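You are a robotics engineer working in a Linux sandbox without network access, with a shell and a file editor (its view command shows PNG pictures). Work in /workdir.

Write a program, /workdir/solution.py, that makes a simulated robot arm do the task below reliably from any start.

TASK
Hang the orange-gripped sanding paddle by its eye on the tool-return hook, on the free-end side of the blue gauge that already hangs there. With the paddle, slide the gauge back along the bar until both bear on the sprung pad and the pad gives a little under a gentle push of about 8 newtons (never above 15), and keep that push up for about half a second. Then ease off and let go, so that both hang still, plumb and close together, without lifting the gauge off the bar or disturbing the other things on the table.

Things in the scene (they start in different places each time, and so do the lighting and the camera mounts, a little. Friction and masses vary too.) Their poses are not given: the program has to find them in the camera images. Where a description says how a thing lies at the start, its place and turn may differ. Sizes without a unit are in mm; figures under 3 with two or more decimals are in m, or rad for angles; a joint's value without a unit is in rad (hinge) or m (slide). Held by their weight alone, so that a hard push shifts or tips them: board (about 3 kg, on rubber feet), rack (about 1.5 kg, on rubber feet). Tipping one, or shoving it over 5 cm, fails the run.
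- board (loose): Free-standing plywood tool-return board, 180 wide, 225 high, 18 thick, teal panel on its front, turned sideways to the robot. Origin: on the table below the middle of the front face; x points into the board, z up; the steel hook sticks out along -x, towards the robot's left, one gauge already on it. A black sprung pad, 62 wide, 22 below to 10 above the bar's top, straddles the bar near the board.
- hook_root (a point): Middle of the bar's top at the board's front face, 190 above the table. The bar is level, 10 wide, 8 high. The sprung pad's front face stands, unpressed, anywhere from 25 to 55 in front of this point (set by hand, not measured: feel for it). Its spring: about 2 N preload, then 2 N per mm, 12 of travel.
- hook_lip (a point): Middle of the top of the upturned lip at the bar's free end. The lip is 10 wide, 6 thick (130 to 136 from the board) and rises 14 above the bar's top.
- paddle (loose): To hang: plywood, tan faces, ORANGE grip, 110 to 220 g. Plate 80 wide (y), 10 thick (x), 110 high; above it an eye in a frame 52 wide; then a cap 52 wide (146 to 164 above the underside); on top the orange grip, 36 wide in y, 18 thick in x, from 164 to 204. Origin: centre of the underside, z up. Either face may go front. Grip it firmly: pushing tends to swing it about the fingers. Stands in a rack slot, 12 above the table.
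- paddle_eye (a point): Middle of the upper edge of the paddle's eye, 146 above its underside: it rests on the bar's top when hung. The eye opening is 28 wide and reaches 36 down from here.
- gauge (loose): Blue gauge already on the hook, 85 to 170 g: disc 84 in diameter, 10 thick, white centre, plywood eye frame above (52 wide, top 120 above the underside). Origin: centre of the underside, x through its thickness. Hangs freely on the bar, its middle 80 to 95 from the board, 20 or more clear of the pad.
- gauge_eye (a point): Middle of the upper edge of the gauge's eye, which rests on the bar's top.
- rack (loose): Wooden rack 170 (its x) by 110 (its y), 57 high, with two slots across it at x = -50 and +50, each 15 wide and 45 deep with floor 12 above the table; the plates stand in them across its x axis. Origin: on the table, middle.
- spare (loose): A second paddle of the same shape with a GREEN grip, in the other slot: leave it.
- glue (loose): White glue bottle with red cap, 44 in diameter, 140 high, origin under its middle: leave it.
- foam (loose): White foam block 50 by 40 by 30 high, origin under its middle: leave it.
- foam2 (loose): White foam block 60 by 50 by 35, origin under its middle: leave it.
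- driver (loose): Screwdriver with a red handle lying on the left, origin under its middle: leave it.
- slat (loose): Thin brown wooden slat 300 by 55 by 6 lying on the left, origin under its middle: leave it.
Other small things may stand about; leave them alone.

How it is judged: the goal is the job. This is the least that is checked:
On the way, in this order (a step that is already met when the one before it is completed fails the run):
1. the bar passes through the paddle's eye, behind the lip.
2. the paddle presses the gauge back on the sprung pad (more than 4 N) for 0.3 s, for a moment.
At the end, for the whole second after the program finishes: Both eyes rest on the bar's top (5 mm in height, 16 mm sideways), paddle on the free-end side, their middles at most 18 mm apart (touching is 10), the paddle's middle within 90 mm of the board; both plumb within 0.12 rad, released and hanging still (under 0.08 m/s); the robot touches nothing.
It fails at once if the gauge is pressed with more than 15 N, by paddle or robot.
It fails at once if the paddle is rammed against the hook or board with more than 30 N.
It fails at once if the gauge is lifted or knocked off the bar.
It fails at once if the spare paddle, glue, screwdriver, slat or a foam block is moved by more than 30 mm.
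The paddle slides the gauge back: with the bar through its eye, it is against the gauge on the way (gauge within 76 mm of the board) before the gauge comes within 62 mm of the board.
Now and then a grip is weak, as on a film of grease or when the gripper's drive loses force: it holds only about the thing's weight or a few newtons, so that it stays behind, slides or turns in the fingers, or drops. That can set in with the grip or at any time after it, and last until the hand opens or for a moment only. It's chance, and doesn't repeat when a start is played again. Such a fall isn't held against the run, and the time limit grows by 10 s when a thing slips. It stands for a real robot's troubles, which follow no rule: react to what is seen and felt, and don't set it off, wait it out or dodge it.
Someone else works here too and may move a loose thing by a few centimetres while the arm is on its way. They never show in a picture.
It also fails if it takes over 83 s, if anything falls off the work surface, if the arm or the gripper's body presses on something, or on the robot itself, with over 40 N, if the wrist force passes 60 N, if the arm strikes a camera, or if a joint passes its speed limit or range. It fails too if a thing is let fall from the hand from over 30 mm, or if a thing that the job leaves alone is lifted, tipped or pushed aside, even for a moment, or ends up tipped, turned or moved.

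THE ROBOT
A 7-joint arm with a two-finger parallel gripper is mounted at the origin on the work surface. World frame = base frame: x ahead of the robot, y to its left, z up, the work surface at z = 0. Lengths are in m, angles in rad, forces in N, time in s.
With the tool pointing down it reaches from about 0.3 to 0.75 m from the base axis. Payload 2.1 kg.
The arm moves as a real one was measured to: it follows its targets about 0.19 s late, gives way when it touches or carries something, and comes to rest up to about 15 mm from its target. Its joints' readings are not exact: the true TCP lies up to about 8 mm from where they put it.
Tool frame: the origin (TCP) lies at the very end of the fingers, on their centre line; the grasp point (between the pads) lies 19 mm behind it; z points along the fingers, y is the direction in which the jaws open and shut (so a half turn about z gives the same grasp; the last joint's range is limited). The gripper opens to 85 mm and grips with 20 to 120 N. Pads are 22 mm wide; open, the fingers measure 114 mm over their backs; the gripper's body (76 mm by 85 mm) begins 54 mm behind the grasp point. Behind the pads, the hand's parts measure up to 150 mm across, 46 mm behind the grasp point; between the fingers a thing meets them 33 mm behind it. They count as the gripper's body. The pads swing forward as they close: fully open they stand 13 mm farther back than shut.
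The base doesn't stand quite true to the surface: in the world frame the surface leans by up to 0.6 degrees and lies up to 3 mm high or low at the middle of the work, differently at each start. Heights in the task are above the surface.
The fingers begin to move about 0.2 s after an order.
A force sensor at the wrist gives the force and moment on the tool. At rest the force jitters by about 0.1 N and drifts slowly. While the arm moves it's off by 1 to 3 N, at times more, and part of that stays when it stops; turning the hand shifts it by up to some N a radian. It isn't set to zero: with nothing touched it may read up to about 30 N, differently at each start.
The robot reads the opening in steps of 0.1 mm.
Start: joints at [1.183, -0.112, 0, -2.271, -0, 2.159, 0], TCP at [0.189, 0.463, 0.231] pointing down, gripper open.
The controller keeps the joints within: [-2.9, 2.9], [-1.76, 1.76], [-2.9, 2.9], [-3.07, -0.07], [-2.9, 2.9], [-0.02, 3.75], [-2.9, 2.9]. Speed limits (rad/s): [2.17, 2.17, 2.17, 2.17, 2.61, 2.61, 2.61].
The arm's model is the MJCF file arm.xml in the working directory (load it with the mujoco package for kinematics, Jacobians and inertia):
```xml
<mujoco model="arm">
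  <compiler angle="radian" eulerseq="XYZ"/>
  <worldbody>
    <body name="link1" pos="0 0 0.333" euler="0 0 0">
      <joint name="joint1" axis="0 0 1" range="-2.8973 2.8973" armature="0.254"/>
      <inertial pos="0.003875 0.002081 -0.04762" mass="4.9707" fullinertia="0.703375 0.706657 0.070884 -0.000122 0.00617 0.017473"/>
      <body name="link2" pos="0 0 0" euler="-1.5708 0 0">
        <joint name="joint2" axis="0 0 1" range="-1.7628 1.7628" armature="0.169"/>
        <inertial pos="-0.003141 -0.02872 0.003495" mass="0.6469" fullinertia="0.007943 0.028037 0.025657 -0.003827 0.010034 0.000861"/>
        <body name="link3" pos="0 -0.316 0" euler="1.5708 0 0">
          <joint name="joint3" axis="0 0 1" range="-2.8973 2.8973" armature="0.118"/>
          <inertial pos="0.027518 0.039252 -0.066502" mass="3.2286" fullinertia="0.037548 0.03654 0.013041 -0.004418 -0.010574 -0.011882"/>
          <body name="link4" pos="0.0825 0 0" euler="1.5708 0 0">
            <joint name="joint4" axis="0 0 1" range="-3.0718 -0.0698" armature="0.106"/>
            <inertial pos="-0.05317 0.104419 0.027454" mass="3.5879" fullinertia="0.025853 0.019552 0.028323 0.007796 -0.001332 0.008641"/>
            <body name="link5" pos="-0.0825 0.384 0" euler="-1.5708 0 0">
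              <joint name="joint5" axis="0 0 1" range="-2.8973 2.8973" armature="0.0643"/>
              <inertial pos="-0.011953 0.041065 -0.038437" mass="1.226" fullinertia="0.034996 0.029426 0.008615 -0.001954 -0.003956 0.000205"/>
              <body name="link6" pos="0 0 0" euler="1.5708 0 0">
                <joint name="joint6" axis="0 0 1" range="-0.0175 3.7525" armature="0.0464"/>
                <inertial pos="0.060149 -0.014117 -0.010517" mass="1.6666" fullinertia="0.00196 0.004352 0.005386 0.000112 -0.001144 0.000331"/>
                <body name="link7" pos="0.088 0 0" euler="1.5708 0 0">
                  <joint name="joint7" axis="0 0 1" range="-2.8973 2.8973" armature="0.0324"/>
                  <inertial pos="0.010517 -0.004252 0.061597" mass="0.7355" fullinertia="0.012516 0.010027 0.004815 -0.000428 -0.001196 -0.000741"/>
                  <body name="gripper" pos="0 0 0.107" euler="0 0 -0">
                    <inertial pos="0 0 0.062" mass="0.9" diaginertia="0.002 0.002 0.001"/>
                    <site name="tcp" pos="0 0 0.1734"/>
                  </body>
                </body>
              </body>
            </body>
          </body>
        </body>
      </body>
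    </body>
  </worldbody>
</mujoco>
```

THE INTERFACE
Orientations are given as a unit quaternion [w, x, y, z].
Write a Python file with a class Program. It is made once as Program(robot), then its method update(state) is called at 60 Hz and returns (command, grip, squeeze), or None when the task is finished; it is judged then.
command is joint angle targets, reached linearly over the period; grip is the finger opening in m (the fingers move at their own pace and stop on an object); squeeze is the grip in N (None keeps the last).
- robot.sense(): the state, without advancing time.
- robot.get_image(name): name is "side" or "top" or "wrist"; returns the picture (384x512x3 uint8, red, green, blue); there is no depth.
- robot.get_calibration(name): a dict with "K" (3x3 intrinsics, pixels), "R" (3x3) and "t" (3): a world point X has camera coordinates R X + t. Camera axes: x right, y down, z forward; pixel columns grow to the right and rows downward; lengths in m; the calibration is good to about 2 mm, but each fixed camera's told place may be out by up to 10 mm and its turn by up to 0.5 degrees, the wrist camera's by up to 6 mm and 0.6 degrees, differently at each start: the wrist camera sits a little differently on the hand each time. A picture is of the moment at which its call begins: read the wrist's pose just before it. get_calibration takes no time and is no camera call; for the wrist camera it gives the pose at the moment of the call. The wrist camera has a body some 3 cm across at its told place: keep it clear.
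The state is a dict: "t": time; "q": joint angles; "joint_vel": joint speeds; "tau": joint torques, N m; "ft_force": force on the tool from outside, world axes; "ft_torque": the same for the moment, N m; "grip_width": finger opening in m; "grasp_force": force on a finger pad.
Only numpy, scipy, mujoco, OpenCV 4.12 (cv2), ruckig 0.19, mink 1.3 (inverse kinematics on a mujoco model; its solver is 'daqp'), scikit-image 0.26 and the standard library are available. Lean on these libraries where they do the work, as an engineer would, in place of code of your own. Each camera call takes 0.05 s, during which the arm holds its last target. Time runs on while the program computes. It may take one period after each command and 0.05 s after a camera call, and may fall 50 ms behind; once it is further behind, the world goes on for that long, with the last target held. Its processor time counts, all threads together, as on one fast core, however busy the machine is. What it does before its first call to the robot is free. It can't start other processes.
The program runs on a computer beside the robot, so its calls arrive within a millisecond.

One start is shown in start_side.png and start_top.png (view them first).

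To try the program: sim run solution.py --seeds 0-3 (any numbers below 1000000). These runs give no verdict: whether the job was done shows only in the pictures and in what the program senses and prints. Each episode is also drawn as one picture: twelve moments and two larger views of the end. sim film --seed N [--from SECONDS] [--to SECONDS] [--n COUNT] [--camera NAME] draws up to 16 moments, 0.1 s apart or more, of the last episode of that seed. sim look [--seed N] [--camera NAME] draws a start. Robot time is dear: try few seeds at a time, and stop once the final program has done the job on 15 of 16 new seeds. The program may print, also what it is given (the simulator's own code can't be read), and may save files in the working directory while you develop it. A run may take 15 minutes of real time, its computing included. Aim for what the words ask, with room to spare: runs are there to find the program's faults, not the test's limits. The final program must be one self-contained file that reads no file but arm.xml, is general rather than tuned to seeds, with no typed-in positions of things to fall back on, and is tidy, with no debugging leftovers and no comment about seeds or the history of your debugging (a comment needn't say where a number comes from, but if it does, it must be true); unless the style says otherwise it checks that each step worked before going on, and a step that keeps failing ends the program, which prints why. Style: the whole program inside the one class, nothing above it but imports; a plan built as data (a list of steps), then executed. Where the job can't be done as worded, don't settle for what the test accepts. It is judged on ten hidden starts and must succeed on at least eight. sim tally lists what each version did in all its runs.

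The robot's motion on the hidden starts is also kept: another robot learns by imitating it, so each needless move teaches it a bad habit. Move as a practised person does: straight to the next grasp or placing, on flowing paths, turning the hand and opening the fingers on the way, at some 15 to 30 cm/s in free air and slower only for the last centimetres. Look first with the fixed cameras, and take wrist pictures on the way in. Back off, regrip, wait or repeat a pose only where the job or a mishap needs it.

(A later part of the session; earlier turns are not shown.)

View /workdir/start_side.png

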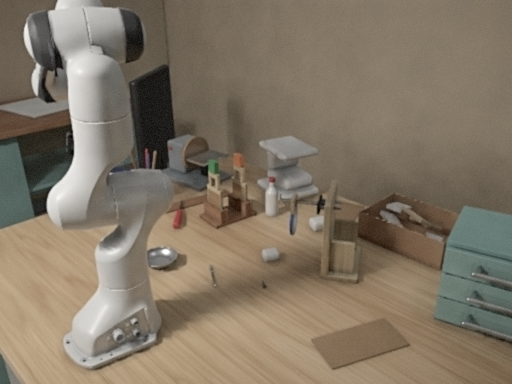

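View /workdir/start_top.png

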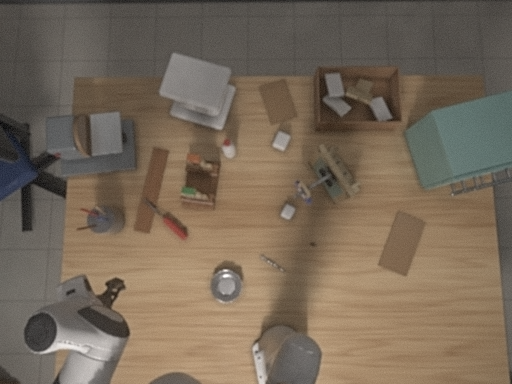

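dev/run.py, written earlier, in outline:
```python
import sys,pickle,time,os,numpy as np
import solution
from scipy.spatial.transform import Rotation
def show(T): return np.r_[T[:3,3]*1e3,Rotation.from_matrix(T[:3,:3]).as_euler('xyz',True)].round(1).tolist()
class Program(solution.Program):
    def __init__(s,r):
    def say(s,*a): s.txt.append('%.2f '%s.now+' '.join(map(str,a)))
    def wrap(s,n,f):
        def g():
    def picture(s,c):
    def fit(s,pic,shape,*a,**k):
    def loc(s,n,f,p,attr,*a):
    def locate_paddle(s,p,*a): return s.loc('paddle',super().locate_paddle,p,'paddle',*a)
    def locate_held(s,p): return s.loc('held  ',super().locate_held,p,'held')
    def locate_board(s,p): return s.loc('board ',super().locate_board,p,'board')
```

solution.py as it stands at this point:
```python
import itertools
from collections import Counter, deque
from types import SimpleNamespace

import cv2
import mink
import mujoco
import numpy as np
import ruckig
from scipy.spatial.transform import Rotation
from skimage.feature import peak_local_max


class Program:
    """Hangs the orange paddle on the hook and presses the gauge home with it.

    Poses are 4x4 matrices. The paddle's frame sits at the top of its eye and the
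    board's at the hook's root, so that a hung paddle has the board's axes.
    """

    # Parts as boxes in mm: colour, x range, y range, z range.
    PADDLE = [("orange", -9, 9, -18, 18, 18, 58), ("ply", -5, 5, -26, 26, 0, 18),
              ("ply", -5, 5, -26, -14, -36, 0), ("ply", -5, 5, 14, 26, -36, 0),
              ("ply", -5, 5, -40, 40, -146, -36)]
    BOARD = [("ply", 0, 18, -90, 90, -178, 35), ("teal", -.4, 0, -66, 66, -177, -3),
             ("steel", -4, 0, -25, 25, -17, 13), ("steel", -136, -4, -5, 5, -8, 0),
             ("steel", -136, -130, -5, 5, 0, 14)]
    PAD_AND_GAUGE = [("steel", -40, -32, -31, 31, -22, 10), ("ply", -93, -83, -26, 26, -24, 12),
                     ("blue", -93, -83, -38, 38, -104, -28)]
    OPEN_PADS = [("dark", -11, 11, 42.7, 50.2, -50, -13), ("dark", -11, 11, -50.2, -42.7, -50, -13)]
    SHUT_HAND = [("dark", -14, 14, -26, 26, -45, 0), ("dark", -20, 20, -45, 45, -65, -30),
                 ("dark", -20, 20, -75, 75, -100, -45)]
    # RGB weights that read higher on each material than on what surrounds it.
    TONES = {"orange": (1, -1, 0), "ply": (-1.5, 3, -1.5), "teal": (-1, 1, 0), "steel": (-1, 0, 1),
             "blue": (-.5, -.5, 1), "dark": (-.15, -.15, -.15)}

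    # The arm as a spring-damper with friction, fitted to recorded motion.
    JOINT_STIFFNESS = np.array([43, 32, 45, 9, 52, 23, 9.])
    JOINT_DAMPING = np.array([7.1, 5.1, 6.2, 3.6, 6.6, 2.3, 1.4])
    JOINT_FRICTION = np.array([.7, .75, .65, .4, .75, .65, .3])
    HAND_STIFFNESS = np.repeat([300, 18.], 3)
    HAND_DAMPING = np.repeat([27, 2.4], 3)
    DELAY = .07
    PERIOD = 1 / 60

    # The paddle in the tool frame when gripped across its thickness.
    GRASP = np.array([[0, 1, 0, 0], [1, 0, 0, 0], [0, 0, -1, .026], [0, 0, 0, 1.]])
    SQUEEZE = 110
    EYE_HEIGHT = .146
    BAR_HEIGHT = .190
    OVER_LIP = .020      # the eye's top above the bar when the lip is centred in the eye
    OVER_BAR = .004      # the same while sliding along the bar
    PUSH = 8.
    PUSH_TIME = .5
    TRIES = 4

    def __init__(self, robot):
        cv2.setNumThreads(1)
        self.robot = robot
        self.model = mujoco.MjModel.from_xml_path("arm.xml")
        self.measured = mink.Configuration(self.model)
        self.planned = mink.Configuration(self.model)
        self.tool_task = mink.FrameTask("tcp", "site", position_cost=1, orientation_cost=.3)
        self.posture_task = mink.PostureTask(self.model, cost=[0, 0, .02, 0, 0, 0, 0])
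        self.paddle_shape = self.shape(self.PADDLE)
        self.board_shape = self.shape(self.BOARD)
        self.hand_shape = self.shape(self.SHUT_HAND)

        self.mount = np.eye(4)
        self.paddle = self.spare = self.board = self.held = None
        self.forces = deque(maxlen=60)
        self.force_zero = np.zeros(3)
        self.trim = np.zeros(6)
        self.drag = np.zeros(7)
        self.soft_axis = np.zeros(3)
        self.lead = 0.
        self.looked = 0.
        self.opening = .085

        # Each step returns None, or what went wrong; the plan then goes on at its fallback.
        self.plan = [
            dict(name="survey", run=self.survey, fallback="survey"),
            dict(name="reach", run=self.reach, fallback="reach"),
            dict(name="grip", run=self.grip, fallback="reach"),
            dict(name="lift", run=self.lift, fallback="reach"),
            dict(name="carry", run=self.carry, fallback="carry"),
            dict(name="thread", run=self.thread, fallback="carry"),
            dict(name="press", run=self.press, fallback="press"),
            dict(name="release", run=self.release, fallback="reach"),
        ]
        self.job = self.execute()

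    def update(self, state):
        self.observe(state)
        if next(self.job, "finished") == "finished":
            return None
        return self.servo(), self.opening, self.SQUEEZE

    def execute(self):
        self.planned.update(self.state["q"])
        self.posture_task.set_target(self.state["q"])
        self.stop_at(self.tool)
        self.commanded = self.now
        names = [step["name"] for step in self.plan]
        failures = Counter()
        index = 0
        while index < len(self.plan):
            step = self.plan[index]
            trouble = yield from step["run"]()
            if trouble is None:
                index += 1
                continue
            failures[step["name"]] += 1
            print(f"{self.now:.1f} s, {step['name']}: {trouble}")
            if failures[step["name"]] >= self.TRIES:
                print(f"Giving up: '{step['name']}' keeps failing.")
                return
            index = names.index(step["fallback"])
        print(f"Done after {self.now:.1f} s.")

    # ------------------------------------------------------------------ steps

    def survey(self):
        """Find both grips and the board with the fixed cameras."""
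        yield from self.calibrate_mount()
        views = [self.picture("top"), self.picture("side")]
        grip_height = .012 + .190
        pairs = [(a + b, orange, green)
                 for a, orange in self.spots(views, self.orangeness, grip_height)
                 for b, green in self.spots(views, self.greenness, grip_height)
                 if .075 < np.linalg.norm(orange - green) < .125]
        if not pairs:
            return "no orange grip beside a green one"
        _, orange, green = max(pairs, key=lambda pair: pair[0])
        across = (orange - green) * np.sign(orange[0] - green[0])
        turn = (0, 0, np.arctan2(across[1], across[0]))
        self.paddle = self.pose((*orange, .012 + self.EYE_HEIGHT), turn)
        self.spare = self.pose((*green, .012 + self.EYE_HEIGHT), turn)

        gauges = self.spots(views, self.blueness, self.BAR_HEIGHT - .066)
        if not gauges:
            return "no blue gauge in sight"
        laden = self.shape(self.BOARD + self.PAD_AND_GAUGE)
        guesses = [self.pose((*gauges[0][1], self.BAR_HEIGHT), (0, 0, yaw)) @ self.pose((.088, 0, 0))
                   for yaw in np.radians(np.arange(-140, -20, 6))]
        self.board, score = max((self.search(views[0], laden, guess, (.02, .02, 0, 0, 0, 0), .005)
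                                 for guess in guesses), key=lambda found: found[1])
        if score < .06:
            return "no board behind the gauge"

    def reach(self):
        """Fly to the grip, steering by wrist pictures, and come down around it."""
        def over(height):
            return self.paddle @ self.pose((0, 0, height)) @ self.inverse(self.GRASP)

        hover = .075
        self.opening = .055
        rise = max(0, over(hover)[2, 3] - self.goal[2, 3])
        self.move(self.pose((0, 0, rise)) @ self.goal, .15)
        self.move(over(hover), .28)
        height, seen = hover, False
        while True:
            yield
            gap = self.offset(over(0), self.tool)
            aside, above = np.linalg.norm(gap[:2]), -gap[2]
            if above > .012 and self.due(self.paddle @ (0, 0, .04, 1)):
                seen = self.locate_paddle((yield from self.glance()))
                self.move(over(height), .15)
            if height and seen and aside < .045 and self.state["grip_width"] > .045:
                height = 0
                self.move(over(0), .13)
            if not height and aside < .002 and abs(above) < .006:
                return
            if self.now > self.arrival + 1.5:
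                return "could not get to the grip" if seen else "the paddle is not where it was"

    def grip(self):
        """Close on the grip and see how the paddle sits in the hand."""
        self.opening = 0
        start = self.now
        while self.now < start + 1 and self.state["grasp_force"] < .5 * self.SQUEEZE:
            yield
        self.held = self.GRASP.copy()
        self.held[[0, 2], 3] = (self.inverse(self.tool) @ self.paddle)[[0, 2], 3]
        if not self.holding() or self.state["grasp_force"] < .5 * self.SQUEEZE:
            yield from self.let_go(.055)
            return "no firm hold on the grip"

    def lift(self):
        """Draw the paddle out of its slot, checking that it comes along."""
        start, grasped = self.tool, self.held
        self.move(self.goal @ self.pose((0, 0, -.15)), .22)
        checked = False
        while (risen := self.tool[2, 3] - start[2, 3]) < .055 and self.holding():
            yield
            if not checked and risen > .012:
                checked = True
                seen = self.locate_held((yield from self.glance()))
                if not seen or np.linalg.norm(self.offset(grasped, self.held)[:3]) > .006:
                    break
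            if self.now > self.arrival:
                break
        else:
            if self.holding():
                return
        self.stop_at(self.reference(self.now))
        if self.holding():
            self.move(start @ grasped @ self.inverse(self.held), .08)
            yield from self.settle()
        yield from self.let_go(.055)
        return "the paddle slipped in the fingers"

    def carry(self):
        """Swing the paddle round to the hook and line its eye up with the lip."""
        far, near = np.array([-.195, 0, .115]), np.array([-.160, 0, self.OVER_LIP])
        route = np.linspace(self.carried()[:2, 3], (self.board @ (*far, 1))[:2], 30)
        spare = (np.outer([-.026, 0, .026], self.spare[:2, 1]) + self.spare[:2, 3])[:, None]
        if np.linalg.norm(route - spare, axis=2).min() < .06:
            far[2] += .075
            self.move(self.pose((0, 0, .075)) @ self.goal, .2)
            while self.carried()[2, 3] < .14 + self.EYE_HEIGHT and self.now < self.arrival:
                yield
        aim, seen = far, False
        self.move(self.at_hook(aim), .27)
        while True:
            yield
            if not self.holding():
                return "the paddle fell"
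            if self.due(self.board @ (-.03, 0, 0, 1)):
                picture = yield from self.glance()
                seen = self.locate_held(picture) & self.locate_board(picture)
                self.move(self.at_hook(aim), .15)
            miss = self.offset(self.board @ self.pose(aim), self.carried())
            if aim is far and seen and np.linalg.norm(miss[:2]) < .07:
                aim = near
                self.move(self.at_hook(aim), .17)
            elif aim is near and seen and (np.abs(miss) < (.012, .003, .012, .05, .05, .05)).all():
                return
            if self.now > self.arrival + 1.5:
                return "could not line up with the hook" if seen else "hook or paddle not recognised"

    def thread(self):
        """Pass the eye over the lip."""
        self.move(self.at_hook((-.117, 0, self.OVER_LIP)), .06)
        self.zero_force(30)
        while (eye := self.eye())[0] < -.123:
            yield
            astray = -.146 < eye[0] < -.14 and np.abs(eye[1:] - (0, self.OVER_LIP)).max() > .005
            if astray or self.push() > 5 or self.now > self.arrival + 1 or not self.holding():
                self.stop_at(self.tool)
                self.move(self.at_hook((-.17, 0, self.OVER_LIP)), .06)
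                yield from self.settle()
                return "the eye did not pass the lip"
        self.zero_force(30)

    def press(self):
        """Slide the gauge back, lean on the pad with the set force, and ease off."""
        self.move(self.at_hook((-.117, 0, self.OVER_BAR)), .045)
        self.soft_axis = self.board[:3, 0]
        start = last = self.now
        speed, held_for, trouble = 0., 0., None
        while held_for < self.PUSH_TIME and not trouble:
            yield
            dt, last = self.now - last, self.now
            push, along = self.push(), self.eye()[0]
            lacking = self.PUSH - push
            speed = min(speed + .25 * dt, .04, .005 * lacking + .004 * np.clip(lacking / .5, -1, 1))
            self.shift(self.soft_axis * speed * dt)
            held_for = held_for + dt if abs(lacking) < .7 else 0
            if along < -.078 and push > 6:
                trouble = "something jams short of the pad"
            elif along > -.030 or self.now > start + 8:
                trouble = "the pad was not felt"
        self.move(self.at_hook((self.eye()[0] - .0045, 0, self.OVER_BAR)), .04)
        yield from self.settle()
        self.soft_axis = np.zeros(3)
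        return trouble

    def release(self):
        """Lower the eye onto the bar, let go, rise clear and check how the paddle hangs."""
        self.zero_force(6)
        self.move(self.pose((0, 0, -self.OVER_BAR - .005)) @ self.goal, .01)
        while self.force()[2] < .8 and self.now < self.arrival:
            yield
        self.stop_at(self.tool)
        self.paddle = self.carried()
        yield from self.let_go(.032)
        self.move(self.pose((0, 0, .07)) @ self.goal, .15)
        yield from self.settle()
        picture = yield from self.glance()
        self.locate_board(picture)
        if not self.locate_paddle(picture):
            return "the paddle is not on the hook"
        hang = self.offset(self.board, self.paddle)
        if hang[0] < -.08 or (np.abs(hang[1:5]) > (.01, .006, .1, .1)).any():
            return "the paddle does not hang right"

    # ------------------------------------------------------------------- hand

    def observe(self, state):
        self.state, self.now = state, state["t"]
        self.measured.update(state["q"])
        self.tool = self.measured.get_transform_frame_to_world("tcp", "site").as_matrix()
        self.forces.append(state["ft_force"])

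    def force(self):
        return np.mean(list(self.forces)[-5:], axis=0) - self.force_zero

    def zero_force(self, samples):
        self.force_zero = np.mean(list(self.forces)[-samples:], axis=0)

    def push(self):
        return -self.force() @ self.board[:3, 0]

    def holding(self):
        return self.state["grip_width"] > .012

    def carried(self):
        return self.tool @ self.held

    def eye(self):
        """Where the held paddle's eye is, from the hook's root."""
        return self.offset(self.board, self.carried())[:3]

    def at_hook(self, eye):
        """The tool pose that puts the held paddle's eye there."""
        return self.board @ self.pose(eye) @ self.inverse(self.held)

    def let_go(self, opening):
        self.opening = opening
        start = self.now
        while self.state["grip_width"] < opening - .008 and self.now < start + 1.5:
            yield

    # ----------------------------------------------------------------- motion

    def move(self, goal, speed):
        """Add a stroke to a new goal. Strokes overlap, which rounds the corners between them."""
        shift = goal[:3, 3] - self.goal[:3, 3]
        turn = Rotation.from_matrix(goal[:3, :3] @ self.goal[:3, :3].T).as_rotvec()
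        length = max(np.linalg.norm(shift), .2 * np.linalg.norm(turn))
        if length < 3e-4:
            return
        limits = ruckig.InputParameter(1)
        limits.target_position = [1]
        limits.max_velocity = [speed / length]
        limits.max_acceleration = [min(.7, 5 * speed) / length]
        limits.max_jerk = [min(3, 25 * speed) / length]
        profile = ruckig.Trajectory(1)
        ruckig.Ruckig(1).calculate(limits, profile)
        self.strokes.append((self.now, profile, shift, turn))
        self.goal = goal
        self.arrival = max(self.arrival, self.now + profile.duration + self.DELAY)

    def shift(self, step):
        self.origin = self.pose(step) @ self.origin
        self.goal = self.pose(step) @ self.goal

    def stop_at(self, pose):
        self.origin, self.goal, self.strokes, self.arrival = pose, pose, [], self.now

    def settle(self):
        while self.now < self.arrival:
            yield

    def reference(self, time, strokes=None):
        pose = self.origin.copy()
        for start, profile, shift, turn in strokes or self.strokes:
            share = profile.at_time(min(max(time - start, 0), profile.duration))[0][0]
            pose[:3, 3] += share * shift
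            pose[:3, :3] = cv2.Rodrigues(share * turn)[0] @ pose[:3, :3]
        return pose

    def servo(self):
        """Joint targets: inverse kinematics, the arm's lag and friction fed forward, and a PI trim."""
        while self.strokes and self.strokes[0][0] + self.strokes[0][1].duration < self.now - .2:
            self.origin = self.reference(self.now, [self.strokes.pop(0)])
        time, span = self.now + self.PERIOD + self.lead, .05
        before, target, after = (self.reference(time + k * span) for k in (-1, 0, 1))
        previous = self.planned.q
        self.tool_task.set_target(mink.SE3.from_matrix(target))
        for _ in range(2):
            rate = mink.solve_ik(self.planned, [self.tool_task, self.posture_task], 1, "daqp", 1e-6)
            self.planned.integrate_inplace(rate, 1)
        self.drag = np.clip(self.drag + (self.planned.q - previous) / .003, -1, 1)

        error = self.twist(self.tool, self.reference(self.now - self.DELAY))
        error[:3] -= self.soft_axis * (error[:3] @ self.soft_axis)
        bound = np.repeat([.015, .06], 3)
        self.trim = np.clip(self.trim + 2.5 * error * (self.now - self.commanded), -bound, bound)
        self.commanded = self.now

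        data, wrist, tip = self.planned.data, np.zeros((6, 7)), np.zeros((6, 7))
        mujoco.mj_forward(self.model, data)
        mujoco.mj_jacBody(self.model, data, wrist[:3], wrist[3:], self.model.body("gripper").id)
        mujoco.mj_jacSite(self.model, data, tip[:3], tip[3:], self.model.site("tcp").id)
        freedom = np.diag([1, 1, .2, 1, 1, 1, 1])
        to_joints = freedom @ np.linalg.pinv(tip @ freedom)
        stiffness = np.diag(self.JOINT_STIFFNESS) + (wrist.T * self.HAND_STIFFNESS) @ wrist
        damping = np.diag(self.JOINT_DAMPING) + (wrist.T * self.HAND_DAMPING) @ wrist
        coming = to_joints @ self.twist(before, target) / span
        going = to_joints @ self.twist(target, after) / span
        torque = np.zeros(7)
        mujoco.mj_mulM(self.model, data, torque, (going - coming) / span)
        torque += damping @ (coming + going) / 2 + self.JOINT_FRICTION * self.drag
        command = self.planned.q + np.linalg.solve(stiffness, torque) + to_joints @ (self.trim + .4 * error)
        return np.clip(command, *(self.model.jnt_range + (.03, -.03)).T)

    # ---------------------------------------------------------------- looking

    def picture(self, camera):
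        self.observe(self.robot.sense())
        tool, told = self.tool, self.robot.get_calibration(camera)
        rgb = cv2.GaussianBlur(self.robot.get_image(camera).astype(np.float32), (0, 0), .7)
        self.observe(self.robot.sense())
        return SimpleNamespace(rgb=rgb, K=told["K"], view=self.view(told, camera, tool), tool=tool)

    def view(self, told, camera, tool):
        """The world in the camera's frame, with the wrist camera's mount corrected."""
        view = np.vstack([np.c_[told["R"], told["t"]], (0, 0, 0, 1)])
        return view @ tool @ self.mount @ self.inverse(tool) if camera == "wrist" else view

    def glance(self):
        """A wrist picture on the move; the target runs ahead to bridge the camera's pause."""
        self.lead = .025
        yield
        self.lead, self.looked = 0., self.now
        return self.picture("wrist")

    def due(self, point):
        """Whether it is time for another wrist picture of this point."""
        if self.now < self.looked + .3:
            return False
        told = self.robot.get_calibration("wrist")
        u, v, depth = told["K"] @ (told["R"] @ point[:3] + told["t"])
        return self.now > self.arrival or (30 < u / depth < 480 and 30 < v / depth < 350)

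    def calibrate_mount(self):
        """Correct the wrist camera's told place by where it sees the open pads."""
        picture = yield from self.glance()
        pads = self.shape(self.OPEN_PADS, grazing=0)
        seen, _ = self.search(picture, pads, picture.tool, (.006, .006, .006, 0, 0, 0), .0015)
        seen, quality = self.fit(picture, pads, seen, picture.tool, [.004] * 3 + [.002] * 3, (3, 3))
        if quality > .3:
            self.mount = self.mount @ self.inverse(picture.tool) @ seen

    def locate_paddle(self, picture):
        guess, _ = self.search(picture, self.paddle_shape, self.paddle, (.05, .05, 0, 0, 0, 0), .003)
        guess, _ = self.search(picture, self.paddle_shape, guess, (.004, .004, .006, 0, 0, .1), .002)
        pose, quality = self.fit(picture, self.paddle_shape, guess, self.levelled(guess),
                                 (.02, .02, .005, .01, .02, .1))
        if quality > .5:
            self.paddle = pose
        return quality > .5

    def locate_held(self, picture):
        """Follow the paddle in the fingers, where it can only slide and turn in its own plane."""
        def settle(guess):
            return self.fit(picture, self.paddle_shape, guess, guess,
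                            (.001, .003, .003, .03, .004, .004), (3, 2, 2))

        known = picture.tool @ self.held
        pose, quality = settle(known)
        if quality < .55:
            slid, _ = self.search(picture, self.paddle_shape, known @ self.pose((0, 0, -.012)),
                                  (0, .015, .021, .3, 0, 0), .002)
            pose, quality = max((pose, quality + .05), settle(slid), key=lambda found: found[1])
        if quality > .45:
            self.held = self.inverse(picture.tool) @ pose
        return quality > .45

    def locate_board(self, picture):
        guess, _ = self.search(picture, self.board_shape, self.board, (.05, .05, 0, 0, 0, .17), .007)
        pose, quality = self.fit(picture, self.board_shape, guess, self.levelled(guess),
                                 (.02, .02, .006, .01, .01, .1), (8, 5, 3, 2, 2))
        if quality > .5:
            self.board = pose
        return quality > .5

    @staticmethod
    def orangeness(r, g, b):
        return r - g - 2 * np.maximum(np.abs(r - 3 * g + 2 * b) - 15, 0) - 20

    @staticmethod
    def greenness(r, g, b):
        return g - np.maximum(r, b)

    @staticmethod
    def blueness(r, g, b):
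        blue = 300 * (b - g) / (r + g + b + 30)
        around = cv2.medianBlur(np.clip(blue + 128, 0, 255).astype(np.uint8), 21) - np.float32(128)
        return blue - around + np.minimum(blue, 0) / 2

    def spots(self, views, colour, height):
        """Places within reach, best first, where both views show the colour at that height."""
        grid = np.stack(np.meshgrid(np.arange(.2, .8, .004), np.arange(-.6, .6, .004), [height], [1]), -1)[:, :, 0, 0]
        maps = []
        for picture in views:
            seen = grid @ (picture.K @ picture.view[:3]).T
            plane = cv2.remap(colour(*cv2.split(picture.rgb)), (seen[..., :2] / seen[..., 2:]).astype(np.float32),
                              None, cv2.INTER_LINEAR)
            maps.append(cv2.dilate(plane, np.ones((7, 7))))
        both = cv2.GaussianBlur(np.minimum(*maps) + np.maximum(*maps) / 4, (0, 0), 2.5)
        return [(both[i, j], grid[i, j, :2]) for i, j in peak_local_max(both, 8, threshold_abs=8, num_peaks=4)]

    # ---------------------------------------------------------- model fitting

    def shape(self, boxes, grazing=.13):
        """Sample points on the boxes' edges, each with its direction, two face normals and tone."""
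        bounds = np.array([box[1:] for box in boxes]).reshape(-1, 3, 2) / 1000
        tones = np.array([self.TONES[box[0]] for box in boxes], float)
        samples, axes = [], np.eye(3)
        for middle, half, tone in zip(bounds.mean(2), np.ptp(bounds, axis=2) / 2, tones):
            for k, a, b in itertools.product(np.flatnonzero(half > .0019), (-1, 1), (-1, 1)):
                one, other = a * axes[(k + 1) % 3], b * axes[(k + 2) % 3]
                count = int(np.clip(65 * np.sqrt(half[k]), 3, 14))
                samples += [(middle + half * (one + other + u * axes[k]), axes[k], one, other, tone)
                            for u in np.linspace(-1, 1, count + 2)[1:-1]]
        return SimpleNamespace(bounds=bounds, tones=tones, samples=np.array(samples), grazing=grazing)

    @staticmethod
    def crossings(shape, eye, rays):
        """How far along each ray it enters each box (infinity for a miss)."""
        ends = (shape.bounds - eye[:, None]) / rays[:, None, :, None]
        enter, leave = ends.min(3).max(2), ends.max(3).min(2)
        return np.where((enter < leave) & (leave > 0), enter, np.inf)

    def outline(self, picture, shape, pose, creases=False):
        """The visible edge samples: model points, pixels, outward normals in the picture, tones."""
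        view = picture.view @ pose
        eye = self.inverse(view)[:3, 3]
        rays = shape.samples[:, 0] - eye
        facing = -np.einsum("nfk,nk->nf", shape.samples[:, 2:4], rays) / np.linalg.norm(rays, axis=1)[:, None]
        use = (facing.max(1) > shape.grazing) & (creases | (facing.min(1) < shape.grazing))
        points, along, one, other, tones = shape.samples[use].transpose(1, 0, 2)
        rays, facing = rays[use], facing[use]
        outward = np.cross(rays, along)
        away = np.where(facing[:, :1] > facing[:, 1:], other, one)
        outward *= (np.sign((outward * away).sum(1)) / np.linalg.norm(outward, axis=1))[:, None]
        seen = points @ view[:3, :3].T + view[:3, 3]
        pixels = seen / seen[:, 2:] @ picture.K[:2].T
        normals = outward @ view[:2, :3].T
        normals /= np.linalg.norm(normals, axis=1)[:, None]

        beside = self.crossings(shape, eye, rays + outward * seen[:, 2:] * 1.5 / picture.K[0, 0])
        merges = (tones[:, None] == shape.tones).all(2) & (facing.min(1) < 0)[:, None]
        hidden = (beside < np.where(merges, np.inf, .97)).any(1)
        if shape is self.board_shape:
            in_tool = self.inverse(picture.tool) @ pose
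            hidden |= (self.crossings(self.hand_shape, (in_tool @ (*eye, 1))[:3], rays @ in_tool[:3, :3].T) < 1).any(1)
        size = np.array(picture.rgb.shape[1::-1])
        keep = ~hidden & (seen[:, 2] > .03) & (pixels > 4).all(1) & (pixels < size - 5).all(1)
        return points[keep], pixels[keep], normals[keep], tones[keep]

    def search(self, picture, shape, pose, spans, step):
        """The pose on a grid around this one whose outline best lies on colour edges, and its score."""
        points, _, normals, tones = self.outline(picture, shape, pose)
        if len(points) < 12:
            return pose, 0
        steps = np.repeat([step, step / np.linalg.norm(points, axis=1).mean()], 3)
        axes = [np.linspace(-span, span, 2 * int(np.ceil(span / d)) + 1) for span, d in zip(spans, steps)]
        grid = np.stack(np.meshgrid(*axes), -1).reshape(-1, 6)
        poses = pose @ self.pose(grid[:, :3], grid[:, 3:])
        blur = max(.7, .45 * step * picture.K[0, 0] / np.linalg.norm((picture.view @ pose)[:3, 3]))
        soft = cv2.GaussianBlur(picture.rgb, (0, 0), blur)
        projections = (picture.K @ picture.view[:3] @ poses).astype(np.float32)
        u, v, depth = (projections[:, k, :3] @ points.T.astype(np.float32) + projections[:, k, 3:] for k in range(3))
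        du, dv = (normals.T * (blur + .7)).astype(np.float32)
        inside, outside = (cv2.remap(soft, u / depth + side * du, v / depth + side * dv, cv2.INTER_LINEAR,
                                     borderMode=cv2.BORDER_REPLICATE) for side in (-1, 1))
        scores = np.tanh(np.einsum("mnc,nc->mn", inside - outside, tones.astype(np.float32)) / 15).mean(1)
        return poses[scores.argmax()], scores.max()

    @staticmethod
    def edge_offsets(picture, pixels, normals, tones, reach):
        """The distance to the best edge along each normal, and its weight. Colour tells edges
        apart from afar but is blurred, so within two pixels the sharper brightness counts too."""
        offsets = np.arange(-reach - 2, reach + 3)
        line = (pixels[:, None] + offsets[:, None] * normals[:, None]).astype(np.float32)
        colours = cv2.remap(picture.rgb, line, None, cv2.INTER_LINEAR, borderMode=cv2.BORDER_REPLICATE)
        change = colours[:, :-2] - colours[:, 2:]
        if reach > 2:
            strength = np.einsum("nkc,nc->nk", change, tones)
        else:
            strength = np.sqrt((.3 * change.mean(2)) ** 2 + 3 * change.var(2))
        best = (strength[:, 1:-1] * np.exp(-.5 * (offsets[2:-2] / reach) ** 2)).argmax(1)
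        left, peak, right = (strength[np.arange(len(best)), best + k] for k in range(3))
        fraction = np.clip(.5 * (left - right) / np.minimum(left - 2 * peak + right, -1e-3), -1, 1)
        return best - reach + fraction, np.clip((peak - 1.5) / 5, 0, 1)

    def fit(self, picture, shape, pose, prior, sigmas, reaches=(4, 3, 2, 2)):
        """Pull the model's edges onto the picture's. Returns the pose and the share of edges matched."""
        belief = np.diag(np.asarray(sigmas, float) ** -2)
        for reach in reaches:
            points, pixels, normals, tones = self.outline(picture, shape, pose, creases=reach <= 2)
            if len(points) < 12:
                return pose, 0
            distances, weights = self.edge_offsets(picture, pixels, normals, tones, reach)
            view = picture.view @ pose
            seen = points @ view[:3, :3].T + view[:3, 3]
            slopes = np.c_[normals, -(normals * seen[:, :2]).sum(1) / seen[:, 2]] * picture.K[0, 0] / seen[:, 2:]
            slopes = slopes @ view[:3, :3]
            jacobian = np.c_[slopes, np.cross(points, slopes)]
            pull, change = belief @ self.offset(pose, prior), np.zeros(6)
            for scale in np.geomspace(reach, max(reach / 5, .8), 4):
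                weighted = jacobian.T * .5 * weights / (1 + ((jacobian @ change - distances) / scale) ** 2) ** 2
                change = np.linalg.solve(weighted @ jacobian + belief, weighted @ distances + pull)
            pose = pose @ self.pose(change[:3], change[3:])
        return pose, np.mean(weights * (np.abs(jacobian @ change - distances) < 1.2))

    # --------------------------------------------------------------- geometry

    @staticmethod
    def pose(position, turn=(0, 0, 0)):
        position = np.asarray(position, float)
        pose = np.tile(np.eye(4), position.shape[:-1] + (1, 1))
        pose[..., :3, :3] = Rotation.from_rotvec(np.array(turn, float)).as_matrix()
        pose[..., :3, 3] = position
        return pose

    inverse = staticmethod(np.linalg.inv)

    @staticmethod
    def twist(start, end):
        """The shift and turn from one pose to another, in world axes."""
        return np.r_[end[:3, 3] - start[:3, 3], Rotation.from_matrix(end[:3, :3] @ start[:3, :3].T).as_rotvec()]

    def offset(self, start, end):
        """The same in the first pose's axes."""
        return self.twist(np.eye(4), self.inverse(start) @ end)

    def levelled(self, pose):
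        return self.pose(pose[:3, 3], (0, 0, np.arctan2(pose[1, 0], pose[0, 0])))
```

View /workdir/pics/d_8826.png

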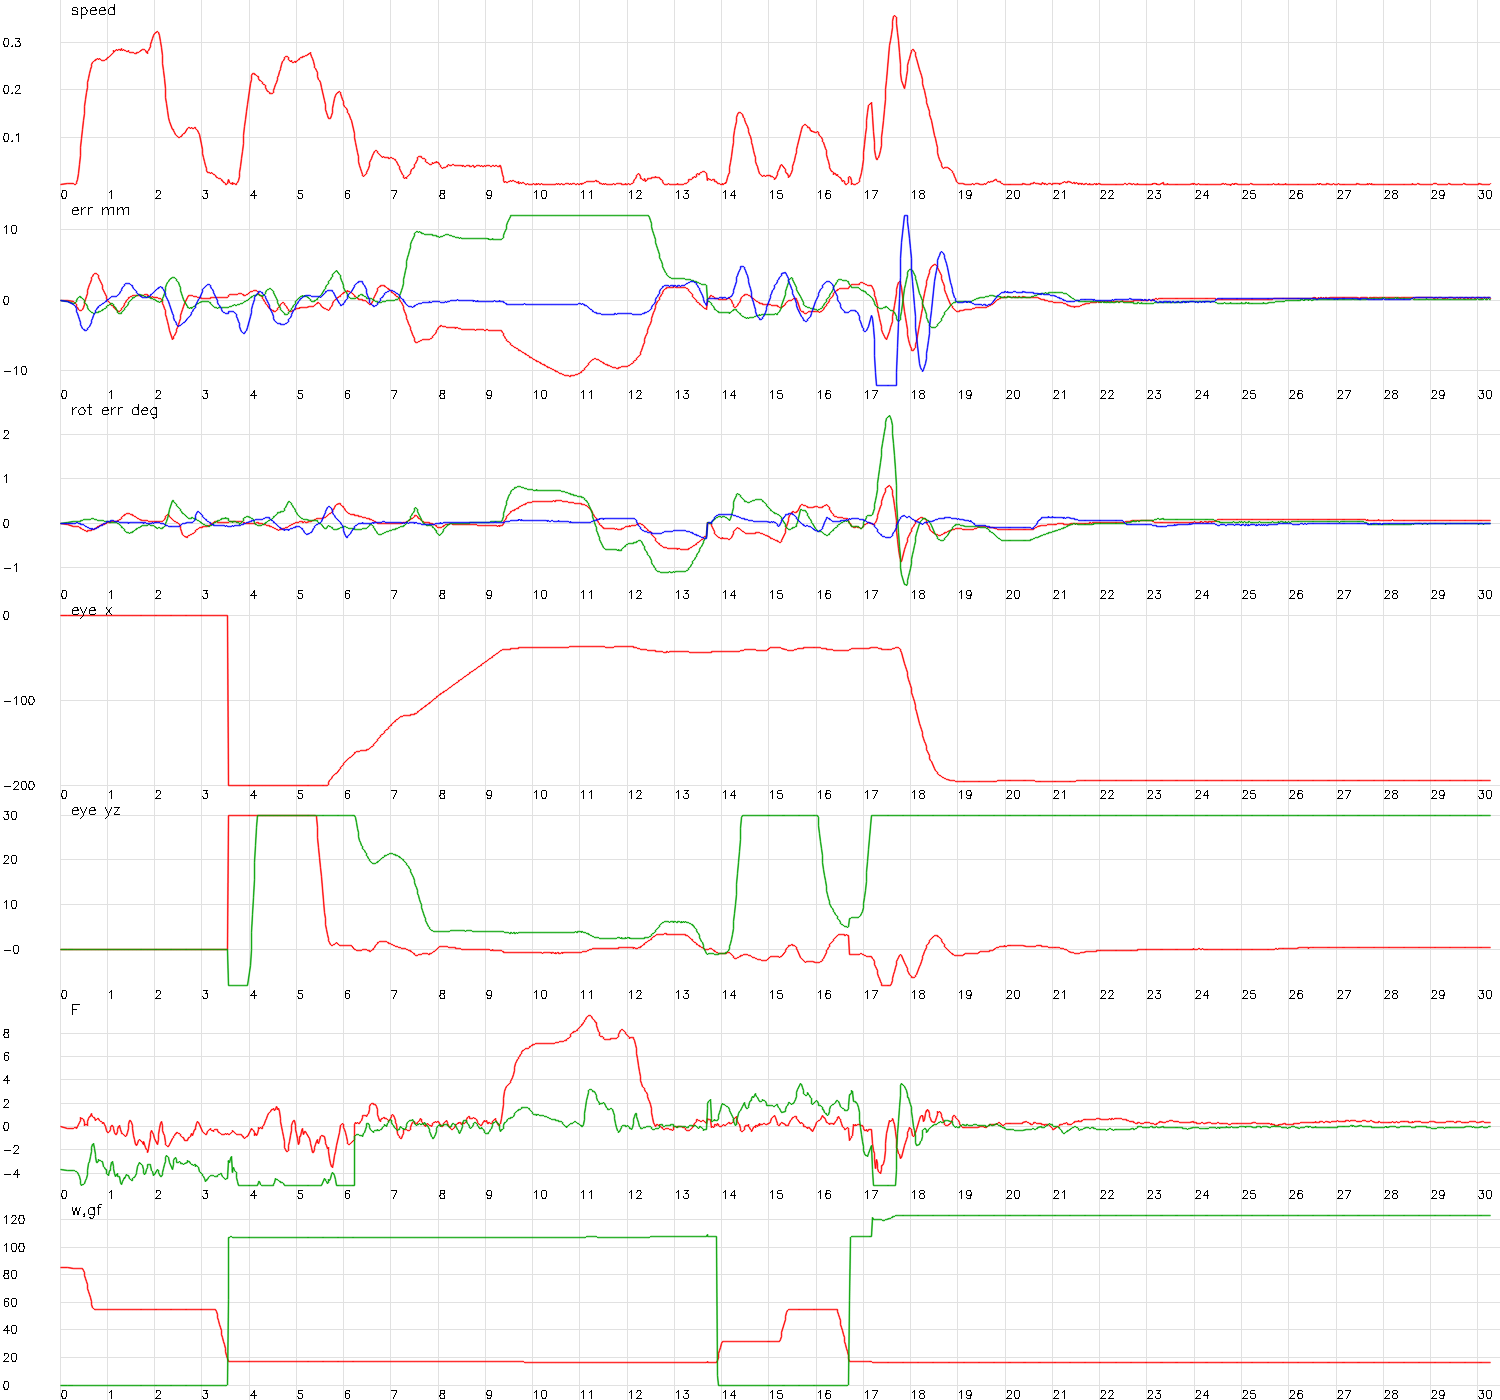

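```bash
cd /workdir; python - <<'E'
s=open('solution.py').read()
def rep(a,b):
    global s
    assert s.count(a)==1,(a,s.count(a)); s=s.replace(a,b)
def between(a,b,new):
    global s
    i=s.index(a); j=s.index(b,i); s=s[:i]+new+s[j:]
between("    JOINT_STIFFNESS =","    PERIOD",'''    JOINT_STIFFNESS = np.array([35, 23, 49, 23, 39, 22, 12.])
    JOINT_DAMPING = np.array([4.9, 5.6, 5.8, 5.5, 5.9, 2.1, 1.5])
    JOINT_FRICTION = np.array([.85, .7, .65, .52, .68, .6, .32])
    HAND_STIFFNESS = np.repeat([410, 18.], 3)
    HAND_DAMPING = np.repeat([38, 2.2], 3)
    DELAY = .06
''')
between("        # Each step returns None","    def update",'''        # Where the paddle is: "upright" in the rack, "hooked", "fallen" or "lost".
        self.place = "upright"
        self.pressed = False

        # A step runs if the paddle is in one of its places. It returns None, or what went wrong;
        # the plan then resumes at the step's fallback, or at "find" if the paddle is lost.
        steps = [
            ("survey",   self.survey,   "upright",        "survey"),
            ("find",     self.find,     "lost",           "find"),
            ("reach",    self.reach,    "upright hooked", "reach"),
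            ("grip",     self.grip,     "upright hooked", "reach"),
            ("lift",     self.lift,     "upright",        "reach"),
            ("carry",    self.carry,    "upright",        "carry"),
            ("thread",   self.thread,   "upright",        "carry"),
            ("press",    self.press,    "hooked",         "let go"),
            ("let go",   self.let_go,   "hooked",         "reach"),
            ("withdraw", self.withdraw, "hooked",         "reach"),
        ]
        self.plan = [dict(zip(("name", "run", "places", "fallback"), step)) for step in steps]
        self.job = self.execute()

''')
rep('''trouble = yield from step["run"]()''','''trouble = (yield from step["run"]()) if self.place in step["places"].split() else None''')
rep('''                return
            index = names.index(step["fallback"])''','''                self.brake()
                yield from self.settle()
                return
            index = names.index("find" if self.place == "lost" else step["fallback"])''')
between("    def reach(self):","    def carry(self):",'''    def find(self):
        yield from self.open_to(.085)
        yield from self.settle()
        yield from self.wait(1)
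        for c in ("wrist", "top", "side"):
            self.picture(c)
        self.TRIES = 0
        return "not found"

    def reach(self):
        """Fly to the grip, steering by wrist pictures, and come down around it."""
        def over(height):
            return self.paddle @ self.pose((0, 0, height)) @ self.inverse(self.GRASP)

        self.opening = self.NARROW if self.place == "hooked" else self.WIDE
        height, seen = .075, False
        if np.linalg.norm(self.offset(over(0), self.tool)[:3]) < .06:
            seen = self.locate_paddle((yield from self.glance()))
            if seen and (np.abs(self.offset(over(0), self.tool)[:2]) < (.012, self.opening / 2 - .011)).all():
                height = 0
        if height:
            self.move(self.pose((0, 0, max(0, over(height)[2, 3] - self.goal[2, 3]))) @ self.goal, .15)
        self.move(over(height), .28 if height else .1)
        while True:
            yield
            gap = self.offset(over(0), self.tool)
            aside, above = np.linalg.norm(gap[:2]), -gap[2]
            if above > .012 and self.due(self.paddle @ (0, 0, .04, 1)):
                seen = self.locate_paddle((yield from self.glance()))
                self.move(over(height), .15)
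            if height and seen and aside < .045 and above > .055:
                height = 0
                self.move(over(0), .13)
            if not height and aside < .002 and abs(above) < .006:
                return
            if self.now > self.arrival + 1.2:
                if not seen:
                    self.place = "lost"
                return "could not get to the grip" if seen else "the paddle is not where it was"

    def grip(self):
        """Close on the grip."""
        self.opening = 0
        yield from self.wait(1, self.firm)
        self.held = self.GRASP.copy()
        self.held[[0, 2], 3] = (self.inverse(self.tool) @ self.paddle)[[0, 2], 3]
        self.zero_force(20)
        if not self.firm():
            yield from self.open_to(self.NARROW)
            return "no firm hold on the grip"

    def lift(self):
        """Draw the paddle out of its slot; if it does not come along, put it back."""
        grasped, floor = self.held, self.carried()[2, 3]
        self.move(self.goal @ self.pose((0, 0, -.045)), .11)
        yield from self.wait(1, lambda: self.carried()[2, 3] > floor + .007 or not self.firm())
        if (self.firm() and self.locate_held((yield from self.glance()))
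                and np.linalg.norm(self.offset(grasped, self.held)[:3]) < .005):
            self.move(self.goal @ self.pose((0, 0, -.105)), .2)
            yield from self.wait(1, lambda: self.carried()[2, 3] > floor + .055 or not self.firm())
            if self.firm():
                return
        self.brake()
        yield from self.settle()
        if self.holding() and self.locate_held((yield from self.glance())):
            self.zero_force(4)
            self.move(self.goal @ self.pose((0, 0, max(0, self.carried()[2, 3] - floor))), .06)
            yield from self.settle(lambda: self.force()[2] > 4 or not self.holding())
            self.stop_at(self.tool)
        yield from self.open_to(self.WIDE)
        return "the grip is weak or the paddle slipped"

''')
rep('''            if not self.holding():
                return "the paddle fell"
''','''            if not self.holding():
                return self.lose()
''')
between("    def thread(self):","    # ------------------------------------------------------------------- hand",'''    def thread(self):
        """Pass the eye over the lip."""
        self.move(self.at_hook((-.117, 0, self.OVER_LIP)), .06)
        self.zero_force(30)
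        while (eye := self.eye())[0] < -.123:
            yield
            if not self.holding():
                return self.lose()
            astray = -.146 < eye[0] < -.14 and np.abs(eye[1:] - (0, self.OVER_LIP)).max() > .005
            if astray or self.push() > 5 or self.now > self.arrival + 1:
                self.stop_at(self.tool)
                self.move(self.at_hook((-.175, *self.eye()[1:])), .08)
                yield from self.settle()
                return "the eye did not pass the lip"
        self.zero_force(30)
        self.place = "hooked"

    def press(self):
        """Slide the gauge back, lean on the pad with the set force, and ease off."""
        along = self.offset(self.board, self.goal @ self.held)[0]
        self.move(self.at_hook((along, 0, self.OVER_BAR)), .045)
        self.soft_axis = self.board[:3, 0]
        start = last = self.now
        speed, held_for, trouble = 0., 0., None
        while held_for < self.PUSH_TIME and not trouble:
            yield
            dt, last = self.now - last, self.now
            push, along = self.push(), self.eye()[0]
            speed = min(speed + .25 * dt, np.interp(push - self.PUSH, *self.PUSH_LAW))
            self.shift(self.soft_axis * speed * dt)
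            held_for = held_for + dt if -.8 < push - self.PUSH < 2 else 0
            if not self.firm():
                trouble = "the grip went weak"
            elif along < -.078 and push > 6:
                trouble = "something jams short of the pad"
            elif along > -.030 or self.now > start + 7:
                trouble = "the pad was not felt"
        # The pad has given 1 mm for each 2 N above its preload; back off by that and a little more.
        give = max(0, push - 2) / 2000 + .0015
        self.move(self.at_hook((along - give, 0, self.OVER_BAR)), .05)
        yield from self.settle()
        self.soft_axis = np.zeros(3)
        self.pressed = not trouble
        return trouble

    def let_go(self):
        """Lower the eye until it rests on the bar, and open the fingers."""
        if self.holding():
            self.zero_force(6)
            self.move(self.pose((0, 0, -self.OVER_BAR - .005)) @ self.goal, .013)
            yield from self.settle(lambda: self.force()[2] > .8)
        self.stop_at(self.tool)
        self.paddle = self.board @ self.pose((self.eye()[0], 0, 0))
        yield from self.open_to(self.NARROW)
        if not self.pressed:
            return "taking a new grip to press again"

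    def withdraw(self):
        """Rise clear and check that the paddle hangs where it was left."""
        left = self.paddle
        self.move(self.pose((0, 0, .07)) @ self.goal, .15)
        yield from self.settle()
        for _ in range(3):
            seen = self.locate_paddle((yield from self.glance()))
            if seen and (np.abs(self.offset(left, self.paddle)[:5]) < (.006, .008, .008, .08, .08)).all():
                return
            yield from self.wait(.4)
        self.pressed = False
        return "the paddle does not hang plumb against the gauge"

''')
rep('''    def carried(self):''','''    def firm(self):
        return self.holding() and self.state["grasp_force"] > self.SQUEEZE / 2

    def lose(self):
        self.brake()
        self.paddle, self.place = self.carried(), "lost"
        return "the paddle fell"

    def carried(self):''')
between("    def let_go(self, opening)","    # ----------------------------------------------------------------- motion",'''    def open_to(self, opening):
        self.opening = opening
        yield from self.wait(1.5, lambda: self.state["grip_width"] > opening - .006)

''')
between("    def settle(self):","    def servo(self):",'''    def brake(self):
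        """Drop the strokes under way and slow smoothly to a halt."""
        here = self.reference(self.now)
        velocity = self.twist(self.reference(self.now - .01), here) / .01
        limits = ruckig.InputParameter(1)
        limits.control_interface = ruckig.ControlInterface.Velocity
        limits.current_velocity, limits.max_acceleration, limits.max_jerk = [1], [8], [100]
        self.stop_at(here)
        self.add_stroke(limits, velocity)

    def wait(self, seconds, until=lambda: False):
        end = self.now + seconds
        while self.now < end and not until():
            yield

    def settle(self, until=lambda: False):
        yield from self.wait(self.arrival - self.now, until)

    def reference(self, time, strokes=None):
        pose = self.origin.copy()
        for start, profile, twist in strokes or self.strokes:
            (share,), (rate,), _ = profile.at_time(min(max(time - start, 0), profile.duration))
            share += rate * min(time - start, 0)
            pose[:3, 3] += share * twist[:3]
            pose[:3, :3] = cv2.Rodrigues(share * twist[3:])[0] @ pose[:3, :3]
        return pose

''')
between("        shift = goal[:3, 3] -","        if length < 3e-4",'''        twist = self.twist(self.goal, goal)
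        length = max(np.linalg.norm(twist[:3]), .2 * np.linalg.norm(twist[3:]))
''')
between("        profile = ruckig.Trajectory(1)","        self.arrival = max(",'''        self.add_stroke(limits, twist)

    def add_stroke(self, limits, twist):
        profile = ruckig.Trajectory(1)
        ruckig.Ruckig(1).calculate(limits, profile)
        self.strokes.append((self.now, profile, twist))
        self.goal = self.reference(np.inf)
''')
rep('''        self.trim = np.clip(self.trim + 2.5 * error * (self.now - self.commanded), -bound, bound)
''','''        if not (self.soft_axis.any() and self.push() > 3):
            self.trim = np.clip(self.trim + 2.5 * error * (self.now - self.commanded), -bound, bound)
''')
rep("    PUSH_TIME = .5\n","    PUSH_TIME = .5\n    # Sliding speed against the force's excess over PUSH.\n    PUSH_LAW = ((-6, -4, -1, -.5, 1.5, 3), (.04, .018, .012, 0, 0, -.015))\n")
rep("    SQUEEZE = 110\n","    SQUEEZE = 110\n    WIDE, NARROW = .055, .033      # openings: at the rack, and close to the board\n")
between("        guess, _ = self.search(picture, self.paddle_shape, guess, (.004","        if quality > .5:",'''        guess, _ = self.search(picture, self.paddle_shape, guess, (.006, .002, 0, 0, .12, .08), .002)
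        pose, quality = self.fit(picture, self.paddle_shape, guess, guess, (.02, .02, .005, .01, .03, .1))
''')
open('solution.py','w').write(s)
E
cat > dev/drop.py <<'E'
import sys,numpy as np; sys.path[:0]=['.','dev']
import run
class Program(run.Program):
    t0=None; dropped=False
    def update(s,st):
        r=super().update(st)
        if r is None: return r
        if s.stage=='carry' and s.t0 is None: s.t0=s.now+.1+(s.id*7919%1000)/1000*1.9
        if s.t0 and not s.dropped and s.now>s.t0:
            if s.state['grip_width']>.0185: s.dropped=True; s.say('DROP',run.show(s.carried()))
            else: return r[0],.021,r[2]
        return r
E
sim run dev/drop.py --seeds 2-9 | grep -v peaks
```

```text
seed 2: ran (9.58 s, 0.1 s of it while the program computed)
  printed:
    6.1 s, carry: the paddle fell
    8.0 s, find: not found
    Giving up: 'find' keeps failing.
    id 5611
seed 3: ran (9.35 s, 0.08 s of it while the program computed)
  printed:
    5.9 s, thread: the paddle fell
    7.8 s, find: not found
    Giving up: 'find' keeps failing.
    id 7634
seed 4: ran (8.52 s, 0.08 s of it while the program computed)
  printed:
    5.0 s, carry: the paddle fell
    7.0 s, find: not found
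    Giving up: 'find' keeps failing.
    id 8156
seed 5: ran (8.93 s, 0.12 s of it while the program computed)
  printed:
    5.5 s, carry: the paddle fell
    7.4 s, find: not found
    Giving up: 'find' keeps failing.
    id 7512
seed 6: ran (9.1 s, 0.17 s of it while the program computed)
  printed:
    5.6 s, carry: the paddle fell
    7.5 s, find: not found
    Giving up: 'find' keeps failing.
    id 5329
seed 7: ran (8.27 s, 0.09 s of it while the program computed)
  printed:
    4.8 s, carry: the paddle fell
    6.7 s, find: not found
    Giving up: 'find' keeps failing.
    id 7331
seed 8: ran (8.73 s, 0.08 s of it while the program computed)
  printed:
    5.2 s, carry: the paddle fell
    7.2 s, find: not found
    Giving up: 'find' keeps failing.
    id 4010
seed 9: ran (8.55 s, 0.1 s of it while the program computed)
  printed:
    5.1 s, carry: the paddle fell
    7.0 s, find: not found
    Giving up: 'find' keeps failing.
    id 8826
seed 2 drawn, picture: /workdir/pics/film_32_2.png
seed 3 drawn, picture: /workdir/pics/film_32_3.png
seed 4 drawn, picture: /workdir/pics/film_32_4.png
seed 5 drawn, picture: /workdir/pics/film_32_5.png
seed 6 drawn, picture: /workdir/pics/film_32_6.png
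seed 7 drawn, picture: /workdir/pics/film_32_7.png
seed 8 drawn, picture: /workdir/pics/film_32_8.png
seed 9 drawn, picture: /workdir/pics/film_32_9.png
8 run
```

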